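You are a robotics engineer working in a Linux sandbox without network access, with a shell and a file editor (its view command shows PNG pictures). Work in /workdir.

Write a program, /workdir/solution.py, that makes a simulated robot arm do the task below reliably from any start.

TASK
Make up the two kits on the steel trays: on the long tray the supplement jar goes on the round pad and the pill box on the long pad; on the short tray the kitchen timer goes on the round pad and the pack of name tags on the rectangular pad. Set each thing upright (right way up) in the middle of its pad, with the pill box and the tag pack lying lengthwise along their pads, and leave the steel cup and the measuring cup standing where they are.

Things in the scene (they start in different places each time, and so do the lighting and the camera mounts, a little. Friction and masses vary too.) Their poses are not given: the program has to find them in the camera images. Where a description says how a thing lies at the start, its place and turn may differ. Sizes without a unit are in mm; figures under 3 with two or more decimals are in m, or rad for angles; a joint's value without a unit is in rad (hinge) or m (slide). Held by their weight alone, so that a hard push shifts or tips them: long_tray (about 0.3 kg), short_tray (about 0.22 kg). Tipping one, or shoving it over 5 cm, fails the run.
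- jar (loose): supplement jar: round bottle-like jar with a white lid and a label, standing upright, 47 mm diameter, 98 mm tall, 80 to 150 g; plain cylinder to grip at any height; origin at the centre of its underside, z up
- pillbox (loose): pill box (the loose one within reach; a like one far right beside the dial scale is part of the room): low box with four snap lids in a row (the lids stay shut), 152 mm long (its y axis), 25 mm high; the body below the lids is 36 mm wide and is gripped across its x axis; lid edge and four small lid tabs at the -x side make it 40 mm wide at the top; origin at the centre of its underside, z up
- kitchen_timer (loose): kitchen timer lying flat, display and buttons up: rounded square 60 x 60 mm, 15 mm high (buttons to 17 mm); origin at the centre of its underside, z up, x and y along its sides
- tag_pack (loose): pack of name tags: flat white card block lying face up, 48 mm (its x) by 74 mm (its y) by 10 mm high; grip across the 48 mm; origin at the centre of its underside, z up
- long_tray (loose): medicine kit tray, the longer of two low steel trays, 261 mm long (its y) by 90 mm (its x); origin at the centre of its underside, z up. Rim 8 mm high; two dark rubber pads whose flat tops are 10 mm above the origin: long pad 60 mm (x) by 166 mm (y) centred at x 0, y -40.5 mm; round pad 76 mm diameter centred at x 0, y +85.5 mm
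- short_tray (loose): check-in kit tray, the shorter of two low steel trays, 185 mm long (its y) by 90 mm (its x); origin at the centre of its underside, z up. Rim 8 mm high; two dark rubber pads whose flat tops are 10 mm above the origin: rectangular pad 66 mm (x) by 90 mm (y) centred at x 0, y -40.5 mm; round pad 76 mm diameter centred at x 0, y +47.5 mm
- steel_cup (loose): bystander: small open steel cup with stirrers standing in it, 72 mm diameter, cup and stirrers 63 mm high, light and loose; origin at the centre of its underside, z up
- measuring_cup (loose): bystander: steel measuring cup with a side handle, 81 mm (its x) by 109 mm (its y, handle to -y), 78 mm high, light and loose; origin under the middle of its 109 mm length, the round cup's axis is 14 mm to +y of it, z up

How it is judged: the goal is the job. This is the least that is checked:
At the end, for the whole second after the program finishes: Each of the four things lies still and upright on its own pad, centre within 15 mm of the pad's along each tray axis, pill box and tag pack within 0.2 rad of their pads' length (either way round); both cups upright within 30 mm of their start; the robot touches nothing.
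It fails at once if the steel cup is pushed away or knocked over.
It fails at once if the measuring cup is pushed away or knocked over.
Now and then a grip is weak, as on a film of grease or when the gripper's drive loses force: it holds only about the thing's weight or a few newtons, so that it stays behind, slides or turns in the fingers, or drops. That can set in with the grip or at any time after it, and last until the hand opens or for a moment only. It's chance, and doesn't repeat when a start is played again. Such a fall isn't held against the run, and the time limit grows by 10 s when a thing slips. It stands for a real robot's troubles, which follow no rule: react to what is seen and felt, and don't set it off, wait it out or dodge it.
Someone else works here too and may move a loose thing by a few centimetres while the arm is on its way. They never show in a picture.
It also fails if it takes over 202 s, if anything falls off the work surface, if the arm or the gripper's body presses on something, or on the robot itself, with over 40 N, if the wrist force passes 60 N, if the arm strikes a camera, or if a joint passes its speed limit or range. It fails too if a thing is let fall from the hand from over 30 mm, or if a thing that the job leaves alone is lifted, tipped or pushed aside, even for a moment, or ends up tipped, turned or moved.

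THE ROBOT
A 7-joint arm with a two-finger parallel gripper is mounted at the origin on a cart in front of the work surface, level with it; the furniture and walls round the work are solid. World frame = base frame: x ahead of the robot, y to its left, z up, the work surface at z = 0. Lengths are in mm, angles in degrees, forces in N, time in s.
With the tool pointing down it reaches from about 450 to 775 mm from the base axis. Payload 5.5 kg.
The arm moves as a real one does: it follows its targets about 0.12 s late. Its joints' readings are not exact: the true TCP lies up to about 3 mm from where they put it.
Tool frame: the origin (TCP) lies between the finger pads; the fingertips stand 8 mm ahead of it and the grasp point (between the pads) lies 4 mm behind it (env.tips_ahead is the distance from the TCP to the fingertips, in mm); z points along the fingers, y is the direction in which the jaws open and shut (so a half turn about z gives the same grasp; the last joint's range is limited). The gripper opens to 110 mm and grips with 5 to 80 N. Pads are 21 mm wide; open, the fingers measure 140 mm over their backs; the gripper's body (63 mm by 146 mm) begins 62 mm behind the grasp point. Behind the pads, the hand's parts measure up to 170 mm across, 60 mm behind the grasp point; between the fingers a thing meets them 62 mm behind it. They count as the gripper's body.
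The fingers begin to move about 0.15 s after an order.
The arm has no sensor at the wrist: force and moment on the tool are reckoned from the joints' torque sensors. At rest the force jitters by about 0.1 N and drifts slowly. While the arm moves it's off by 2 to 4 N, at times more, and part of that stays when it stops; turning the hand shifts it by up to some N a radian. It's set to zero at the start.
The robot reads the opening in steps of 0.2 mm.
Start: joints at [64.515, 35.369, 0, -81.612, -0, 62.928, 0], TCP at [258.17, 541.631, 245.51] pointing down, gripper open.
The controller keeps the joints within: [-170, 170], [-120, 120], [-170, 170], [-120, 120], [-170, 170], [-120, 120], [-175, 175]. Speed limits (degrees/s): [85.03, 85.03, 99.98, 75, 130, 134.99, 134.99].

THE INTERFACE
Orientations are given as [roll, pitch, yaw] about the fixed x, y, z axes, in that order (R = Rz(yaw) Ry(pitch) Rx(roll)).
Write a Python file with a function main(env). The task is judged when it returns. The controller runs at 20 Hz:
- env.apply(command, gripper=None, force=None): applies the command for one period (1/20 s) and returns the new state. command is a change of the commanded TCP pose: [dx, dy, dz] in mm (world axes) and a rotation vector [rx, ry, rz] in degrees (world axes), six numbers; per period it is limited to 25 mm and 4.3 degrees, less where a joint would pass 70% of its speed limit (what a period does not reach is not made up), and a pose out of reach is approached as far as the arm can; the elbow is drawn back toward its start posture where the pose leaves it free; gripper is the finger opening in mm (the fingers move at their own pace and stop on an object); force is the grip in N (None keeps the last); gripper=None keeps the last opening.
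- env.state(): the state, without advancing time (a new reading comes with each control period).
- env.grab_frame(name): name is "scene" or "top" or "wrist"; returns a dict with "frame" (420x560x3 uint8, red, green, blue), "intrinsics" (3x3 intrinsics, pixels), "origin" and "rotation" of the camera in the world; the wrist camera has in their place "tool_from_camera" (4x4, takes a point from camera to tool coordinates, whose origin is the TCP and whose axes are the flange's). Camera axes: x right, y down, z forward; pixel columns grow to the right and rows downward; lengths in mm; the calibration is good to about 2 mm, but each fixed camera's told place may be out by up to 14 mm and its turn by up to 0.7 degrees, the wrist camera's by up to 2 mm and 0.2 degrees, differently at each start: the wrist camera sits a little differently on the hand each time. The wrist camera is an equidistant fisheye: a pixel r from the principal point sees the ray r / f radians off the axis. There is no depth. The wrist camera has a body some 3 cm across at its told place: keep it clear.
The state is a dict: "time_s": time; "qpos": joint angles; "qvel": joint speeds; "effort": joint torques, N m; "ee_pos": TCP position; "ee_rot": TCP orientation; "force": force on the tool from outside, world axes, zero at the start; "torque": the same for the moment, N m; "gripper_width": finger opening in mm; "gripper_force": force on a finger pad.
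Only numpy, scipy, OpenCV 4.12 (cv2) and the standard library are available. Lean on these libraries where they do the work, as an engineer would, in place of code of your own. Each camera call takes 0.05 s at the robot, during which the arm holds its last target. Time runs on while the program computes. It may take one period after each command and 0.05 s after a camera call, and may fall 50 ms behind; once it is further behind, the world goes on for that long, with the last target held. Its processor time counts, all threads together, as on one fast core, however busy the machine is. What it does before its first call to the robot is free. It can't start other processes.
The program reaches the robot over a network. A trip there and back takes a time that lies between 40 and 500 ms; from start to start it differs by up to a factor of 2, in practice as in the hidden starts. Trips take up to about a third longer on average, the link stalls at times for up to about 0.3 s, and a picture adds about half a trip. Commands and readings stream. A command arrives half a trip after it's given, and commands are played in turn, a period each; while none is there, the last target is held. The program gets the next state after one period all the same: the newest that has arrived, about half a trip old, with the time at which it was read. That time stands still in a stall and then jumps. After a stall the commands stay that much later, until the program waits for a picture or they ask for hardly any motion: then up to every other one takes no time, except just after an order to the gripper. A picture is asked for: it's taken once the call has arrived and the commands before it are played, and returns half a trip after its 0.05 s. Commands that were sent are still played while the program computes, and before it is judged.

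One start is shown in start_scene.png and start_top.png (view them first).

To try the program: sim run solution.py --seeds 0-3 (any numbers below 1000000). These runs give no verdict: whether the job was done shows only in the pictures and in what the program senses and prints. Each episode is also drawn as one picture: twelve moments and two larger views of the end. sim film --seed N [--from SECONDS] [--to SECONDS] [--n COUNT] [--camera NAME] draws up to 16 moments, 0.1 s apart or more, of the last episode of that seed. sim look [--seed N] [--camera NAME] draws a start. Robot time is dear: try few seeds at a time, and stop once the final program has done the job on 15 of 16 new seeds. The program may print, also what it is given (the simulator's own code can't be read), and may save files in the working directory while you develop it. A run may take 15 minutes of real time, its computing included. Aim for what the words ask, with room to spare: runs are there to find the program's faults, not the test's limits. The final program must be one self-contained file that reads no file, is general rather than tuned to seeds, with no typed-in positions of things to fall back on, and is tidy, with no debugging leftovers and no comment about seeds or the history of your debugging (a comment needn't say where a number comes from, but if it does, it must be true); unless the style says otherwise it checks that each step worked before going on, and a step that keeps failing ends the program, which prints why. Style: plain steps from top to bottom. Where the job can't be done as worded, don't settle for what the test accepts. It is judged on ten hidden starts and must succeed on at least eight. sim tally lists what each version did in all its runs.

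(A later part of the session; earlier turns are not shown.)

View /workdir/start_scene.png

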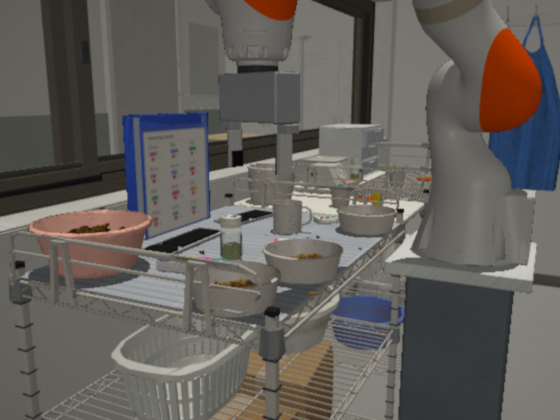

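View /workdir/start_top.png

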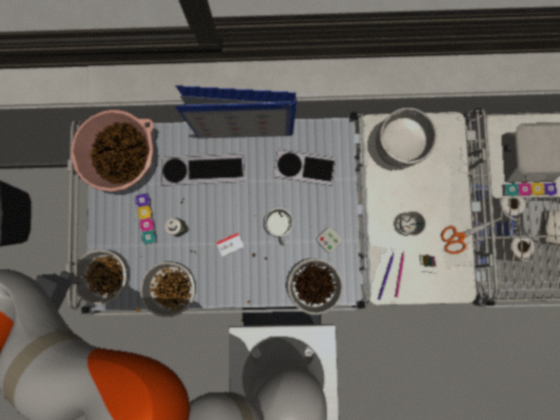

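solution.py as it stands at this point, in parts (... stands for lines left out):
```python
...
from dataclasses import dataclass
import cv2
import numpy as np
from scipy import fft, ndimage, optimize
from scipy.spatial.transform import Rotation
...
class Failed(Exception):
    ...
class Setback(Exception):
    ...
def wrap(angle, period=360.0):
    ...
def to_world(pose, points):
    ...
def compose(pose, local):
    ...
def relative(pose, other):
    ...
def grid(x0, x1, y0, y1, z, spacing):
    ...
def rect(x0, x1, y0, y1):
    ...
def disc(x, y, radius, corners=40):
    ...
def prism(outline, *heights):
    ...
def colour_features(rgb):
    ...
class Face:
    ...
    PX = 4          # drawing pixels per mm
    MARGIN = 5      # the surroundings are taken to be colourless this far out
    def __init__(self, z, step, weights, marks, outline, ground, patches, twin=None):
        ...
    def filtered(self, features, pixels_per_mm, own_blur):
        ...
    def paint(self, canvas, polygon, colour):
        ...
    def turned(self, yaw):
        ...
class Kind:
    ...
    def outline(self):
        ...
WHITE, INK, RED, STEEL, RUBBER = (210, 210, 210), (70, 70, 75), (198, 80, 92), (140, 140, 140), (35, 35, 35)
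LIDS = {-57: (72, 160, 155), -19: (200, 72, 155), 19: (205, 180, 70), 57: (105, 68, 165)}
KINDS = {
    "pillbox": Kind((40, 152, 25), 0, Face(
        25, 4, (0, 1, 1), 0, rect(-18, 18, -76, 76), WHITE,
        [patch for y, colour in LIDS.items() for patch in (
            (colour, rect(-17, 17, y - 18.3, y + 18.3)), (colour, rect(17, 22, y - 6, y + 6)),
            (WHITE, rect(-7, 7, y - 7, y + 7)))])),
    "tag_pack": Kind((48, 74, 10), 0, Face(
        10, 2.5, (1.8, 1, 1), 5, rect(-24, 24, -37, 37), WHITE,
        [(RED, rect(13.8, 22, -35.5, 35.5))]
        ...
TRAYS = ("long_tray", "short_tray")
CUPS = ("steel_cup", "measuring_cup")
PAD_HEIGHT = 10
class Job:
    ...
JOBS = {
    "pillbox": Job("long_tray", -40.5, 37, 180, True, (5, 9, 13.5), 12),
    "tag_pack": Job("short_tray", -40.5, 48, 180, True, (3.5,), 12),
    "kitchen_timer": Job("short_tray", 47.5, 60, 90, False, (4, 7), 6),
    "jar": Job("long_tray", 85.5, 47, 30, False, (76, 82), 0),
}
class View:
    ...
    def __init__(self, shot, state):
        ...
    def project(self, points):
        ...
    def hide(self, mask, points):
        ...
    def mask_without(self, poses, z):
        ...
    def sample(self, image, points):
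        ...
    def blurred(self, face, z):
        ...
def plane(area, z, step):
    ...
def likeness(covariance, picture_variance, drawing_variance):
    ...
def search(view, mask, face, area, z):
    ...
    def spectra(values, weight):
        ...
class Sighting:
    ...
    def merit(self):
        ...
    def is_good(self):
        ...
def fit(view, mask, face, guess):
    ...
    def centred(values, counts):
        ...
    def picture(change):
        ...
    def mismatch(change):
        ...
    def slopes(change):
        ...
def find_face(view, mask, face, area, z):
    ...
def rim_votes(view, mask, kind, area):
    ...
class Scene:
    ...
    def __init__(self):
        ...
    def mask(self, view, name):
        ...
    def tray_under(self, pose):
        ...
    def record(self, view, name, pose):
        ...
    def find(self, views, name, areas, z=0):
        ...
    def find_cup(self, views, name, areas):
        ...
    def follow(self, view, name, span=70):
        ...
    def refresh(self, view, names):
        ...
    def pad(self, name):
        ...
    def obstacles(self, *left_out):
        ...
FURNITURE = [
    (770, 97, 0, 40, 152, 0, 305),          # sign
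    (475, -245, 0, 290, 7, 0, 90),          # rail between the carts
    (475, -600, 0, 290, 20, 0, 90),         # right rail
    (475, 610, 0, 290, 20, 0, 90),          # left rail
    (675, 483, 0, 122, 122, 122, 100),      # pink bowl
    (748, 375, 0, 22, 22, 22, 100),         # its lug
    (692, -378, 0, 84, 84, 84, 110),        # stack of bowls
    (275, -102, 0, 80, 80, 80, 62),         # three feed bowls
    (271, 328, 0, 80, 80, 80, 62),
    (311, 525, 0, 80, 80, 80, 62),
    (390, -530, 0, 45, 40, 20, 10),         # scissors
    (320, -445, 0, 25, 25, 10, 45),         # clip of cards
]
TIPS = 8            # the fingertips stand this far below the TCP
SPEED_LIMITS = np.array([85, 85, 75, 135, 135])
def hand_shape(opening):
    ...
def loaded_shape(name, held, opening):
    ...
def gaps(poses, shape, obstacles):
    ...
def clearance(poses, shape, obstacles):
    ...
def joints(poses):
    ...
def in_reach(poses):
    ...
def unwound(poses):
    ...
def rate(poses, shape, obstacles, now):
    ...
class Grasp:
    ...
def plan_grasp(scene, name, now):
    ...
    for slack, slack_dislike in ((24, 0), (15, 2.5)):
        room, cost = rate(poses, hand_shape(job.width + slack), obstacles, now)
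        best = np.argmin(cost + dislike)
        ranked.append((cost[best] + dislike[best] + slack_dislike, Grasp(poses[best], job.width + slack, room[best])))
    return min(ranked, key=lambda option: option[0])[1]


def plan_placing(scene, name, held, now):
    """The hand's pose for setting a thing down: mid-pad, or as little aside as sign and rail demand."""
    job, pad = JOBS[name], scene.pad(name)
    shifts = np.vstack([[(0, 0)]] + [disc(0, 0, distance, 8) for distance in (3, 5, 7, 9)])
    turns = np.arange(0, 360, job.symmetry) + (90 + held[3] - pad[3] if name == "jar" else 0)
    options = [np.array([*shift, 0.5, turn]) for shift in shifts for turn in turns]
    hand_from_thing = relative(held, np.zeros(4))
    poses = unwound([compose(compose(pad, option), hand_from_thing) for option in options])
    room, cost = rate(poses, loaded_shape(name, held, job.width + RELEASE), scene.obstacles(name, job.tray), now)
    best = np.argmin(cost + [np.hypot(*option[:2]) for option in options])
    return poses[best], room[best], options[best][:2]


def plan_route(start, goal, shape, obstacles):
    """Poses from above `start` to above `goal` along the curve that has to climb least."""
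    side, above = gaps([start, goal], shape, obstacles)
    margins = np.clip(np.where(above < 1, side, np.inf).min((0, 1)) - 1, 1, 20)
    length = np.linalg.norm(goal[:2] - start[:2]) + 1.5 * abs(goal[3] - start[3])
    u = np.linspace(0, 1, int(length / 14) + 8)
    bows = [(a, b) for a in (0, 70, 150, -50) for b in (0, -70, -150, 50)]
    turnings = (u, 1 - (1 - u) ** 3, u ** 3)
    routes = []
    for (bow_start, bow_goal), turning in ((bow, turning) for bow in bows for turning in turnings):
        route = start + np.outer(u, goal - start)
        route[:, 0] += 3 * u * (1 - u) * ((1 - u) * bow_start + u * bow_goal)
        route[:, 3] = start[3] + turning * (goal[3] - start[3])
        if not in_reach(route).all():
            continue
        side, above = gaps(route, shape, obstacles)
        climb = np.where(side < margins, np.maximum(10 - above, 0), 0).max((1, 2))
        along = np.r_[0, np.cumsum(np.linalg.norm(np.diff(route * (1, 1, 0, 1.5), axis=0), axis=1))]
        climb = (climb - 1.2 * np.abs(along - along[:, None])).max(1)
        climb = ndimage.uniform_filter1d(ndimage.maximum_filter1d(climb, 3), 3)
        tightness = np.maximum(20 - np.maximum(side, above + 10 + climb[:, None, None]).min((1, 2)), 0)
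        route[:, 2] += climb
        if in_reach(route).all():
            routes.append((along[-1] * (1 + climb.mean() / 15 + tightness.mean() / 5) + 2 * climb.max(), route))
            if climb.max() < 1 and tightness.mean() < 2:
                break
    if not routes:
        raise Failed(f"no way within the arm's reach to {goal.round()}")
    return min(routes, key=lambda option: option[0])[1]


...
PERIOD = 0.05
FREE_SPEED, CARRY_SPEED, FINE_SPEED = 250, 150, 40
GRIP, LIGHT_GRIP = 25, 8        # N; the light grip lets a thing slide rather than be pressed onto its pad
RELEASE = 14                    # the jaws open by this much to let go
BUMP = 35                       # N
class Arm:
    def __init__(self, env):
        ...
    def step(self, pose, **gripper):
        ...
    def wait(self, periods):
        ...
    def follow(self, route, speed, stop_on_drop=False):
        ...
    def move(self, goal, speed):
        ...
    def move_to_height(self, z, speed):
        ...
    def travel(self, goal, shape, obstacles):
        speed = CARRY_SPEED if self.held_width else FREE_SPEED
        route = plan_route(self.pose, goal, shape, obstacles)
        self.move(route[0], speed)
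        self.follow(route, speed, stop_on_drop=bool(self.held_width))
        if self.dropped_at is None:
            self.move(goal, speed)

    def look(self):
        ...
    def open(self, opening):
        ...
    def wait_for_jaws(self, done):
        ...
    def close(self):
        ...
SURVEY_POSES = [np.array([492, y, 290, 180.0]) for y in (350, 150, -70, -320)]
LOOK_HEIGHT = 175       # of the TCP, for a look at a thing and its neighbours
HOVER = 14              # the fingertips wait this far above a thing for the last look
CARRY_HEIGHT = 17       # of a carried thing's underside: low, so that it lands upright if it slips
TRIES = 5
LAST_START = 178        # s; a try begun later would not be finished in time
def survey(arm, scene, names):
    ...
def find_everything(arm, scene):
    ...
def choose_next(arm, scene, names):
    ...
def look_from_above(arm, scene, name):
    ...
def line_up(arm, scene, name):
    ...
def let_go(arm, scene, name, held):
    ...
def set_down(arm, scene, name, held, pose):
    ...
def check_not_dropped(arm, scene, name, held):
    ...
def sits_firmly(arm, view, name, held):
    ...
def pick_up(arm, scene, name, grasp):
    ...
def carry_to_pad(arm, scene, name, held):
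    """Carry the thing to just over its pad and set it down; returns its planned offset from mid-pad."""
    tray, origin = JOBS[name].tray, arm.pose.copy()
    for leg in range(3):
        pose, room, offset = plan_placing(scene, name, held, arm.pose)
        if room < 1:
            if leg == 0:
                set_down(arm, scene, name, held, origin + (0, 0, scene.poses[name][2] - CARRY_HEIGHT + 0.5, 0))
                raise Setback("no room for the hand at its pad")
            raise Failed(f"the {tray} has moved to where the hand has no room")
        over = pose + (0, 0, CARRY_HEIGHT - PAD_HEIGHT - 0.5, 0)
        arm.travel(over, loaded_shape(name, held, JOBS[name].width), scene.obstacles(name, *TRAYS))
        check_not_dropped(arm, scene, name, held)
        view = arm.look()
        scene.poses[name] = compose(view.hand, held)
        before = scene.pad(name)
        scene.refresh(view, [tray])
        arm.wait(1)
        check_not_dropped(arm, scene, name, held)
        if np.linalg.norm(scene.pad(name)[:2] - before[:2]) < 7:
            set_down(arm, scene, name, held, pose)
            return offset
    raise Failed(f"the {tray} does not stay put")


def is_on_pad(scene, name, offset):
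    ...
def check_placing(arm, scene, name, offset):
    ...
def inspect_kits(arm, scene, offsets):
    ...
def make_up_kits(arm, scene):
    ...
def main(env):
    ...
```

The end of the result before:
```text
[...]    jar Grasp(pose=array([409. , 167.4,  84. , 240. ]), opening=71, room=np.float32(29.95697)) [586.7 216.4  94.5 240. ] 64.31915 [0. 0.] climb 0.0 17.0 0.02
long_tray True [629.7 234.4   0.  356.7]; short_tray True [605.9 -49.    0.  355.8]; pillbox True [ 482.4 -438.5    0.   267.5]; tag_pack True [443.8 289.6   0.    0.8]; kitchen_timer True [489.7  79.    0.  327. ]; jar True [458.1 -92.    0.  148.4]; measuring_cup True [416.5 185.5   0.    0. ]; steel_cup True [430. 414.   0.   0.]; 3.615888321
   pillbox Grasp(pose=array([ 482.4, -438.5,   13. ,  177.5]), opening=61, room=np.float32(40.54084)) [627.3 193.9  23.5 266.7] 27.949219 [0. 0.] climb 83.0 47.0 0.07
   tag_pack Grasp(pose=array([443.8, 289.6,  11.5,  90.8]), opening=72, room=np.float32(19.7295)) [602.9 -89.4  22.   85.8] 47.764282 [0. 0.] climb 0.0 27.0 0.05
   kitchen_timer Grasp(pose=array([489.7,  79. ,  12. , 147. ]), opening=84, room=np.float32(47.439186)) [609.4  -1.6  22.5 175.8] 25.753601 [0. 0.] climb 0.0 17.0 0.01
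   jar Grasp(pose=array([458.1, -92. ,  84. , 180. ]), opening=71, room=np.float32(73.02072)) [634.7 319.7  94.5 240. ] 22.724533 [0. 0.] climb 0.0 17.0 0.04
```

```bash
cd /workdir; python3 - <<'E'
s=open('solution.py').read()
s=s.replace("bows = [(a, b) for a in (0, 70, 150, -50) for b in (0, -70, -150, 50)]","bows = [(a, (b, 0)) for a in ((0, 0), (70, 0), (150, 0), (-50, 0), (60, 110), (60, -110)) for b in (0, -70, -150, 50)]")
s=s.replace("route[:, 0] += 3 * u * (1 - u) * ((1 - u) * bow_start + u * bow_goal)","route[:, :2] += np.outer(3 * u * (1 - u) ** 2, bow_start) + np.outer(3 * u ** 2 * (1 - u), bow_goal)")
open('solution.py','w').write(s)
E
cat > wrap.py <<'E'

import pickle as _pk, time as _tm
np.set_printoptions(precision=1,suppress=True)
_L=[];_F=[];_S=[];_E={}
def _log(*a): _L.append(f"{_E['e'].state()['time_s']:6.1f} "+' '.join(str(x) for x in a))
def _wrap(n,show):
    f=globals()[n]
    def g(*a,**k):
        r=f(*a,**k); _log(n,show(a,r)); return r
    globals()[n]=g
_wrap('plan_placing',lambda a,r:(a[1],r)); _wrap('line_up',lambda a,r:(a[2],r))
_wrap('plan_route',lambda a,r:(a[0],a[1],'climb',round(r[:,2].max()-max(a[0][2],a[1][2]))))
_wrap('find_face',lambda a,r:([n for n,k in KINDS.items() if k.face is a[2]],r.pose,round(float(r.score),2),round(float(r.shown),2),'v',len(_F)-1))
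_sf=sits_firmly
def sits_firmly(arm,view,name,held):
    e=compose(view.hand,held); s=fit(view,view.free,KINDS[name].face,e); _log('INHAND',name,relative(e,s.pose),round(float(s.score),2),round(float(s.shown),2),arm.state['gripper_width'],arm.state['gripper_force'],'v',len(_F)-1); return _sf(arm,view,name,held)
_rf=Scene.refresh
def _r(self,view,names):
    for n in names:
        if n in TRAYS and len(names)==1:
            s=fit(view,self.mask(view,n),KINDS[n].face,self.poses[n]); _log('TRAY',n,relative(self.poses[n],s.pose),round(float(s.score),2),round(float(s.shown),2),'v',len(_F)-1)
    b={k:v.copy() for k,v in self.poses.items()}; _rf(self,view,names)
    for k in b:
        if np.abs(b[k]-self.poses[k])[:3].max()>4: _log('MOVED',k,b[k],self.poses[k])
Scene.refresh=_r
class _Env:
    def __init__(s,e): s.e=e
    def state(s): return s.e.state()
    def apply(s,*a,**k):
        r=s.e.apply(*a,**k); _S.append(r); return r
    def grab_frame(s,n):
        f=s.e.grab_frame(n); _F.append(dict(f,state=s.e.state(),name=n)); return f
_main=main
def main(env):
    _E['e']=env
    try: _main(_Env(env))
    finally:
        n='data/run_%d'%int(_tm.time()*10); print(n)
        _pk.dump((_F,_S),open(n+'.pkl','wb')); open(n+'.txt','w').write('\n'.join(_L)+'\n')
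E
cat solution.py wrap.py > dbg.py; time sim run dbg.py --seeds 11; cat $(ls data/run_*.txt | tail -1)
```

```text
seed 11: ran (99.97 s, 6.86 s of it while the program computed)
  peaks (forces smoothed over 0.04 s; joint_speed as a share of its limit): {'wrist_N': 4.0, 'joint_speed': 0.51}
  printed:
    34 s: pillbox placed
    55 s: tag_pack placed
    75 s: kitchen_timer placed
    92 s: jar placed
    pillbox: -2.3, -4.3 mm, -0.0 deg from mid-pad
    jar: +1.0, -4.3 mm from mid-pad
    tag_pack: -1.2, -0.5 mm, -0.1 deg from mid-pad
    kitchen_timer: +1.2, -0.4 mm from mid-pad
    Both kits are made up.
    data/run_17992146761
seed 11 drawn, picture: /workdir/pics/film_8_11.png
1 run
   0.0 plan_route (array([258.2, 541.6, 245.5, 244.5]), array([492., 350., 290., 180.]), 'climb', 0)
   2.7 plan_route (array([492., 350., 290., 180.]), array([492., 150., 290., 180.]), 'climb', 0)
   5.3 plan_route (array([492., 150., 290., 180.]), array([492., -70., 290., 180.]), 'climb', 0)
   7.8 plan_route (array([492., -70., 290., 180.]), array([ 492., -320.,  290.,  180.]), 'climb', 0)
  10.8 find_face (['long_tray'], array([632. , 164.2,   0. , 348.4]), 0.62, 1.0, 'v', 3)
  11.1 find_face (['long_tray'], array([628.7, 139.1,   0. , 348.8]), 0.95, 1.0, 'v', 3)
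  11.4 find_face (['long_tray'], array([610.2,  36.1,   0. , 168.6]), 0.78, 1.0, 'v', 3)
  11.4 find_face (['long_tray'], None, 0.0, 0.0, 'v', 3)
  11.4 find_face (['short_tray'], None, 0.0, 0.0, 'v', 3)
  11.6 find_face (['short_tray'], array([594.7,  -1.4,   0. , 175.1]), 0.74, 0.61, 'v', 3)
  11.8 find_face (['short_tray'], array([584.8, -99.3,   0. ,  -8.9]), 0.97, 1.0, 'v', 3)
  12.0 find_face (['short_tray'], array([ 572.3, -182.4,    0. ,  169.8]), 0.52, 1.0, 'v', 3)
  12.0 find_face (['pillbox'], array([681.7, 401.2,   0. , 321.3]), 0.49, 0.84, 'v', 3)
  12.0 find_face (['pillbox'], None, 0.0, 0.0, 'v', 3)
  12.0 find_face (['pillbox'], None, 0.0, 0.0, 'v', 3)
  12.1 find_face (['pillbox'], array([ 507.1, -400.3,    0. ,  246.8]), 0.95, 1.0, 'v', 3)
  12.3 find_face (['tag_pack'], array([394.3, 218.1,   0. ,  35.1]), 0.85, 0.98, 'v', 3)
  12.6 find_face (['tag_pack'], array([396.2, 217.6,   0. ,  35.2]), 0.86, 1.0, 'v', 3)
  12.7 find_face (['tag_pack'], None, 0.0, 0.0, 'v', 3)
  12.9 find_face (['tag_pack'], array([ 319.3, -381. ,    0. ,   77.6]), 0.62, 1.0, 'v', 3)
  12.9 find_face (['kitchen_timer'], array([485.7, 339.6,   0. ,   9. ]), 0.92, 1.0, 'v', 3)
  13.0 find_face (['kitchen_timer'], None, 0.0, 0.0, 'v', 3)
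  13.1 find_face (['kitchen_timer'], None, 0.0, 0.0, 'v', 3)
  13.3 find_face (['kitchen_timer'], array([ 364.5, -390.7,    0. ,  343.1]), 0.43, 1.0, 'v', 3)
  13.5 find_face (['jar'], array([679.9, 459.8,   0. , 305.3]), 0.53, 0.98, 'v', 3)
  13.8 find_face (['jar'], array([469.7,  15.6,   0. ,   0.4]), 0.87, 1.0, 'v', 3)
  14.0 find_face (['jar'], array([471.5,  15.3,   0. , 360.7]), 0.87, 1.0, 'v', 3)
  14.2 find_face (['jar'], array([ 618.5, -323.1,    0. ,  119.5]), 0.45, 1.0, 'v', 3)
  14.4 plan_route (array([ 492., -320.,  290.,  180.]), array([ 507.1, -400.3,  175. ,  156.8]), 'climb', 0)
  16.8 find_face (['pillbox'], array([ 507. , -399. ,    0. ,  246.9]), 0.96, 1.0, 'v', 4)
  17.0 find_face (['short_tray'], array([588.9, -85.3,   0. , 170. ]), 0.83, 0.73, 'v', 4)
  17.0 MOVED short_tray [584.8 -99.3   0.   -8.9] [588.9 -85.3   0.  170. ]
  17.0 plan_route (array([ 507.1, -400.3,  175. ,  156.8]), array([ 507. , -399. ,   47. ,  156.9]), 'climb', 0)
  19.3 find_face (['pillbox'], array([ 506.7, -398.5,    0. ,  246.9]), 0.95, 0.83, 'v', 5)
  19.3 line_up ('pillbox', Grasp(pose=array([ 506.7, -398.5,   13. ,  156.9]), opening=61, room=np.float32(28.02356)))
  23.6 INHAND pillbox [ 1.  -0.1  0.  -0. ] 0.96 0.51 35.816 24.999585449695587 v 6
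  23.6 plan_placing ('pillbox', (array([620.8,  99.3,  23.5,  78.8]), np.float32(18.410934), array([0., 0.])))
  23.7 plan_route (array([ 506.7, -398.5,   30. ,  156.9]), array([620.8,  99.3,  30. ,  78.8]), 'climb', 83)
  29.6 TRAY long_tray [0. 0. 0. 0.] 0.0 0.0 v 7
  34.1 find_face (['pillbox'], array([619.5,  99.6,  10.5, 169. ]), 0.94, 1.0, 'v', 8)
  34.1 TRAY long_tray [-0.   4.2  0.   0.1] 0.94 0.56 v 8
  34.2 plan_route (array([620.8,  99.3, 175. ,  78.8]), array([396.2, 217.6, 175. , 125.2]), 'climb', 0)
  37.1 find_face (['tag_pack'], array([394.9, 219.8,   0. ,  35.2]), 0.92, 1.0, 'v', 9)
  37.2 plan_route (array([396.2, 217.6, 175. , 125.2]), array([394.9, 219.8,  32. , 125.2]), 'climb', 0)
  39.4 find_face (['tag_pack'], array([394.7, 219.8,   0. ,  35.2]), 0.95, 1.0, 'v', 10)
  39.4 line_up ('tag_pack', Grasp(pose=array([394.7, 219.8,  11.5, 125.2]), opening=72, room=np.float32(48.405167)))
  43.4 INHAND tag_pack [-0.5 -0.   0.   0. ] 0.95 0.95 47.674 24.9990713596344 v 11
  43.4 plan_placing ('tag_pack', (array([595.9, -45.4,  22. ,  80. ]), np.float32(19.277222), array([0., 0.])))
  43.5 plan_route (array([394.7, 219.8,  28.5, 125.2]), array([595.9, -45.4,  28.5,  80. ]), 'climb', 28)
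  48.2 TRAY short_tray [ 2.1 -4.7  0.   1.4] 0.66 0.53 v 12
  48.4 find_face (['short_tray'], array([584.8, -95.1,   0. , 350.9]), 0.97, 0.52, 'v', 12)
  48.4 MOVED short_tray [588.9 -85.3   0.  170. ] [584.8 -95.1   0.  350.9]
  48.5 plan_placing ('tag_pack', (array([ 578.4, -135.1,   22. ,   80.9]), np.float32(17.49084), array([0., 0.])))
  48.5 plan_route (array([595.9, -45.4,  28.5,  80. ]), array([ 578.4, -135.1,   28.5,   80.9]), 'climb', 0)
  50.8 TRAY short_tray [0. 0. 0. 0.] 0.0 0.0 v 13
  55.4 find_face (['tag_pack'], array([ 578.2, -135. ,   10.5,  351. ]), 0.94, 1.0, 'v', 14)
  55.4 TRAY short_tray [ 0.6 -0.1  0.   0.1] 0.97 0.7 v 14
  55.5 plan_route (array([ 578.4, -135.1,  175. ,   80.9]), array([485.7, 339.6, 175. ,  99. ]), 'climb', 0)
  59.1 find_face (['kitchen_timer'], array([485.7, 342.8,   0. ,   8.7]), 0.92, 1.0, 'v', 15)
  59.2 plan_route (array([485.7, 339.6, 175. ,  99. ]), array([485.7, 342.8,  39. ,  98.7]), 'climb', 0)
  61.4 find_face (['kitchen_timer'], array([485.7, 342.5,   0. ,   8.5]), 0.93, 1.0, 'v', 16)
  61.4 line_up ('kitchen_timer', Grasp(pose=array([485.7, 342.5,  12. ,  98.5]), opening=84, room=np.float32(29.91587)))
  65.7 INHAND kitchen_timer [ 0.8 -0.1  0.  -0.2] 0.93 1.0 60.257999999999996 25.000581555068493 v 17
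  65.7 plan_placing ('kitchen_timer', (array([592.3, -48.2,  22.5,  80.9]), np.float32(20.74162), array([0., 0.])))
  65.8 plan_route (array([485.7, 342.5,  29. ,  98.5]), array([592.3, -48.2,  29. ,  80.9]), 'climb', 28)
  70.6 TRAY short_tray [-0.2 -0.1  0.   0.1] 0.95 0.22 v 18
  74.9 find_face (['kitchen_timer'], array([593.2, -48.5,  10.5, 350.9]), 0.93, 1.0, 'v', 19)
  74.9 TRAY short_tray [0.2 0.5 0.  0.1] 0.94 0.23 v 19
  74.9 plan_route (array([592.3, -48.2, 175. ,  80.9]), array([469.7,  15.6, 175. ,  80.9]), 'climb', 0)
  77.2 find_face (['jar'], array([471.7,  19. ,   0. , 360.7]), 0.89, 1.0, 'v', 20)
  77.3 plan_route (array([469.7,  15.6, 175. ,  80.9]), array([471.7,  19. , 120. ,  80.9]), 'climb', 0)
  79.3 find_face (['jar'], array([471.6,  19.1,   0. ,   0.8]), 0.9, 1.0, 'v', 21)
  79.4 line_up ('jar', Grasp(pose=array([471.6,  19.1,  84. ,  80.9]), opening=71, room=np.float32(52.445705)))
  83.5 INHAND jar [-0.4  0.1  0.  -0.2] 0.9 0.98 45.496 24.546371596563148 v 22
  83.5 plan_placing ('jar', (array([645.2, 222.9,  94.5,  90. ]), np.float32(11.789124), array([0., 0.])))
  83.6 plan_route (array([471.6,  19.1, 101. ,  80.9]), array([645.2, 222.9, 101. ,  90. ]), 'climb', 28)
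  87.8 TRAY long_tray [-1.3  4.1  0.   0.1] 0.92 0.29 v 23
  92.0 find_face (['jar'], array([644.9, 222.8,  10.5,   9.9]), 0.89, 1.0, 'v', 24)
  92.0 TRAY long_tray [-1.4  4.4  0.   0.1] 0.93 0.32 v 24
  92.0 plan_route (array([645.2, 222.9, 175. ,  90. ]), array([558.7, 121.1, 230. , 180. ]), 'climb', 0)
  95.3 find_face (['pillbox'], array([618.3,  96.3,  10. , 169.1]), 0.94, 1.0, 'v', 25)
  95.4 find_face (['jar'], array([645.3, 219.5,  10. ,   9.8]), 0.88, 1.0, 'v', 25)
  95.5 find_face (['long_tray'], array([629. , 139.9,   0. , 349.1]), 0.92, 0.34, 'v', 25)
  95.5 plan_route (array([558.7, 121.1, 230. , 180. ]), array([ 514.8, -113.1,  230. ,  180. ]), 'climb', 0)
  98.2 find_face (['tag_pack'], array([ 577.5, -139.2,   10. ,  351.1]), 0.94, 1.0, 'v', 26)
  98.4 find_face (['kitchen_timer'], array([593.2, -52.5,  10. , 351.1]), 0.93, 1.0, 'v', 26)
  98.4 find_face (['short_tray'], array([584.9, -98.8,   0. , 351.2]), 0.94, 0.24, 'v', 26)

real	0m59.551s
user	0m0.024s
sys	0m0.000s
```

View /workdir/pics/film_8_11.png

```bash
cd /workdir; cat > show.py <<'E'
import sys,pickle,glob,cv2,numpy as np
p=sys.argv[1] if sys.argv[1].endswith('pkl') else sorted(glob.glob('data/run_*.pkl'))[int(sys.argv[1])]
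F,S=pickle.load(open(p,'rb')); ids=[int(a) for a in sys.argv[2:]]
ims=[cv2.putText(F[i]['frame'][...,::-1].copy(),str(i),(5,410),0,.8,(0,255,255),2) for i in ids]
while len(ims)%3: ims.append(ims[0]*0)
cv2.imwrite('m0.png',np.vstack([np.hstack(ims[j:j+3]) for j in range(0,len(ims),3)]))
E
python3 show.py -1 4 6 7 8 11 12 13 18 22 23 25 26
```

View /workdir/m0.png

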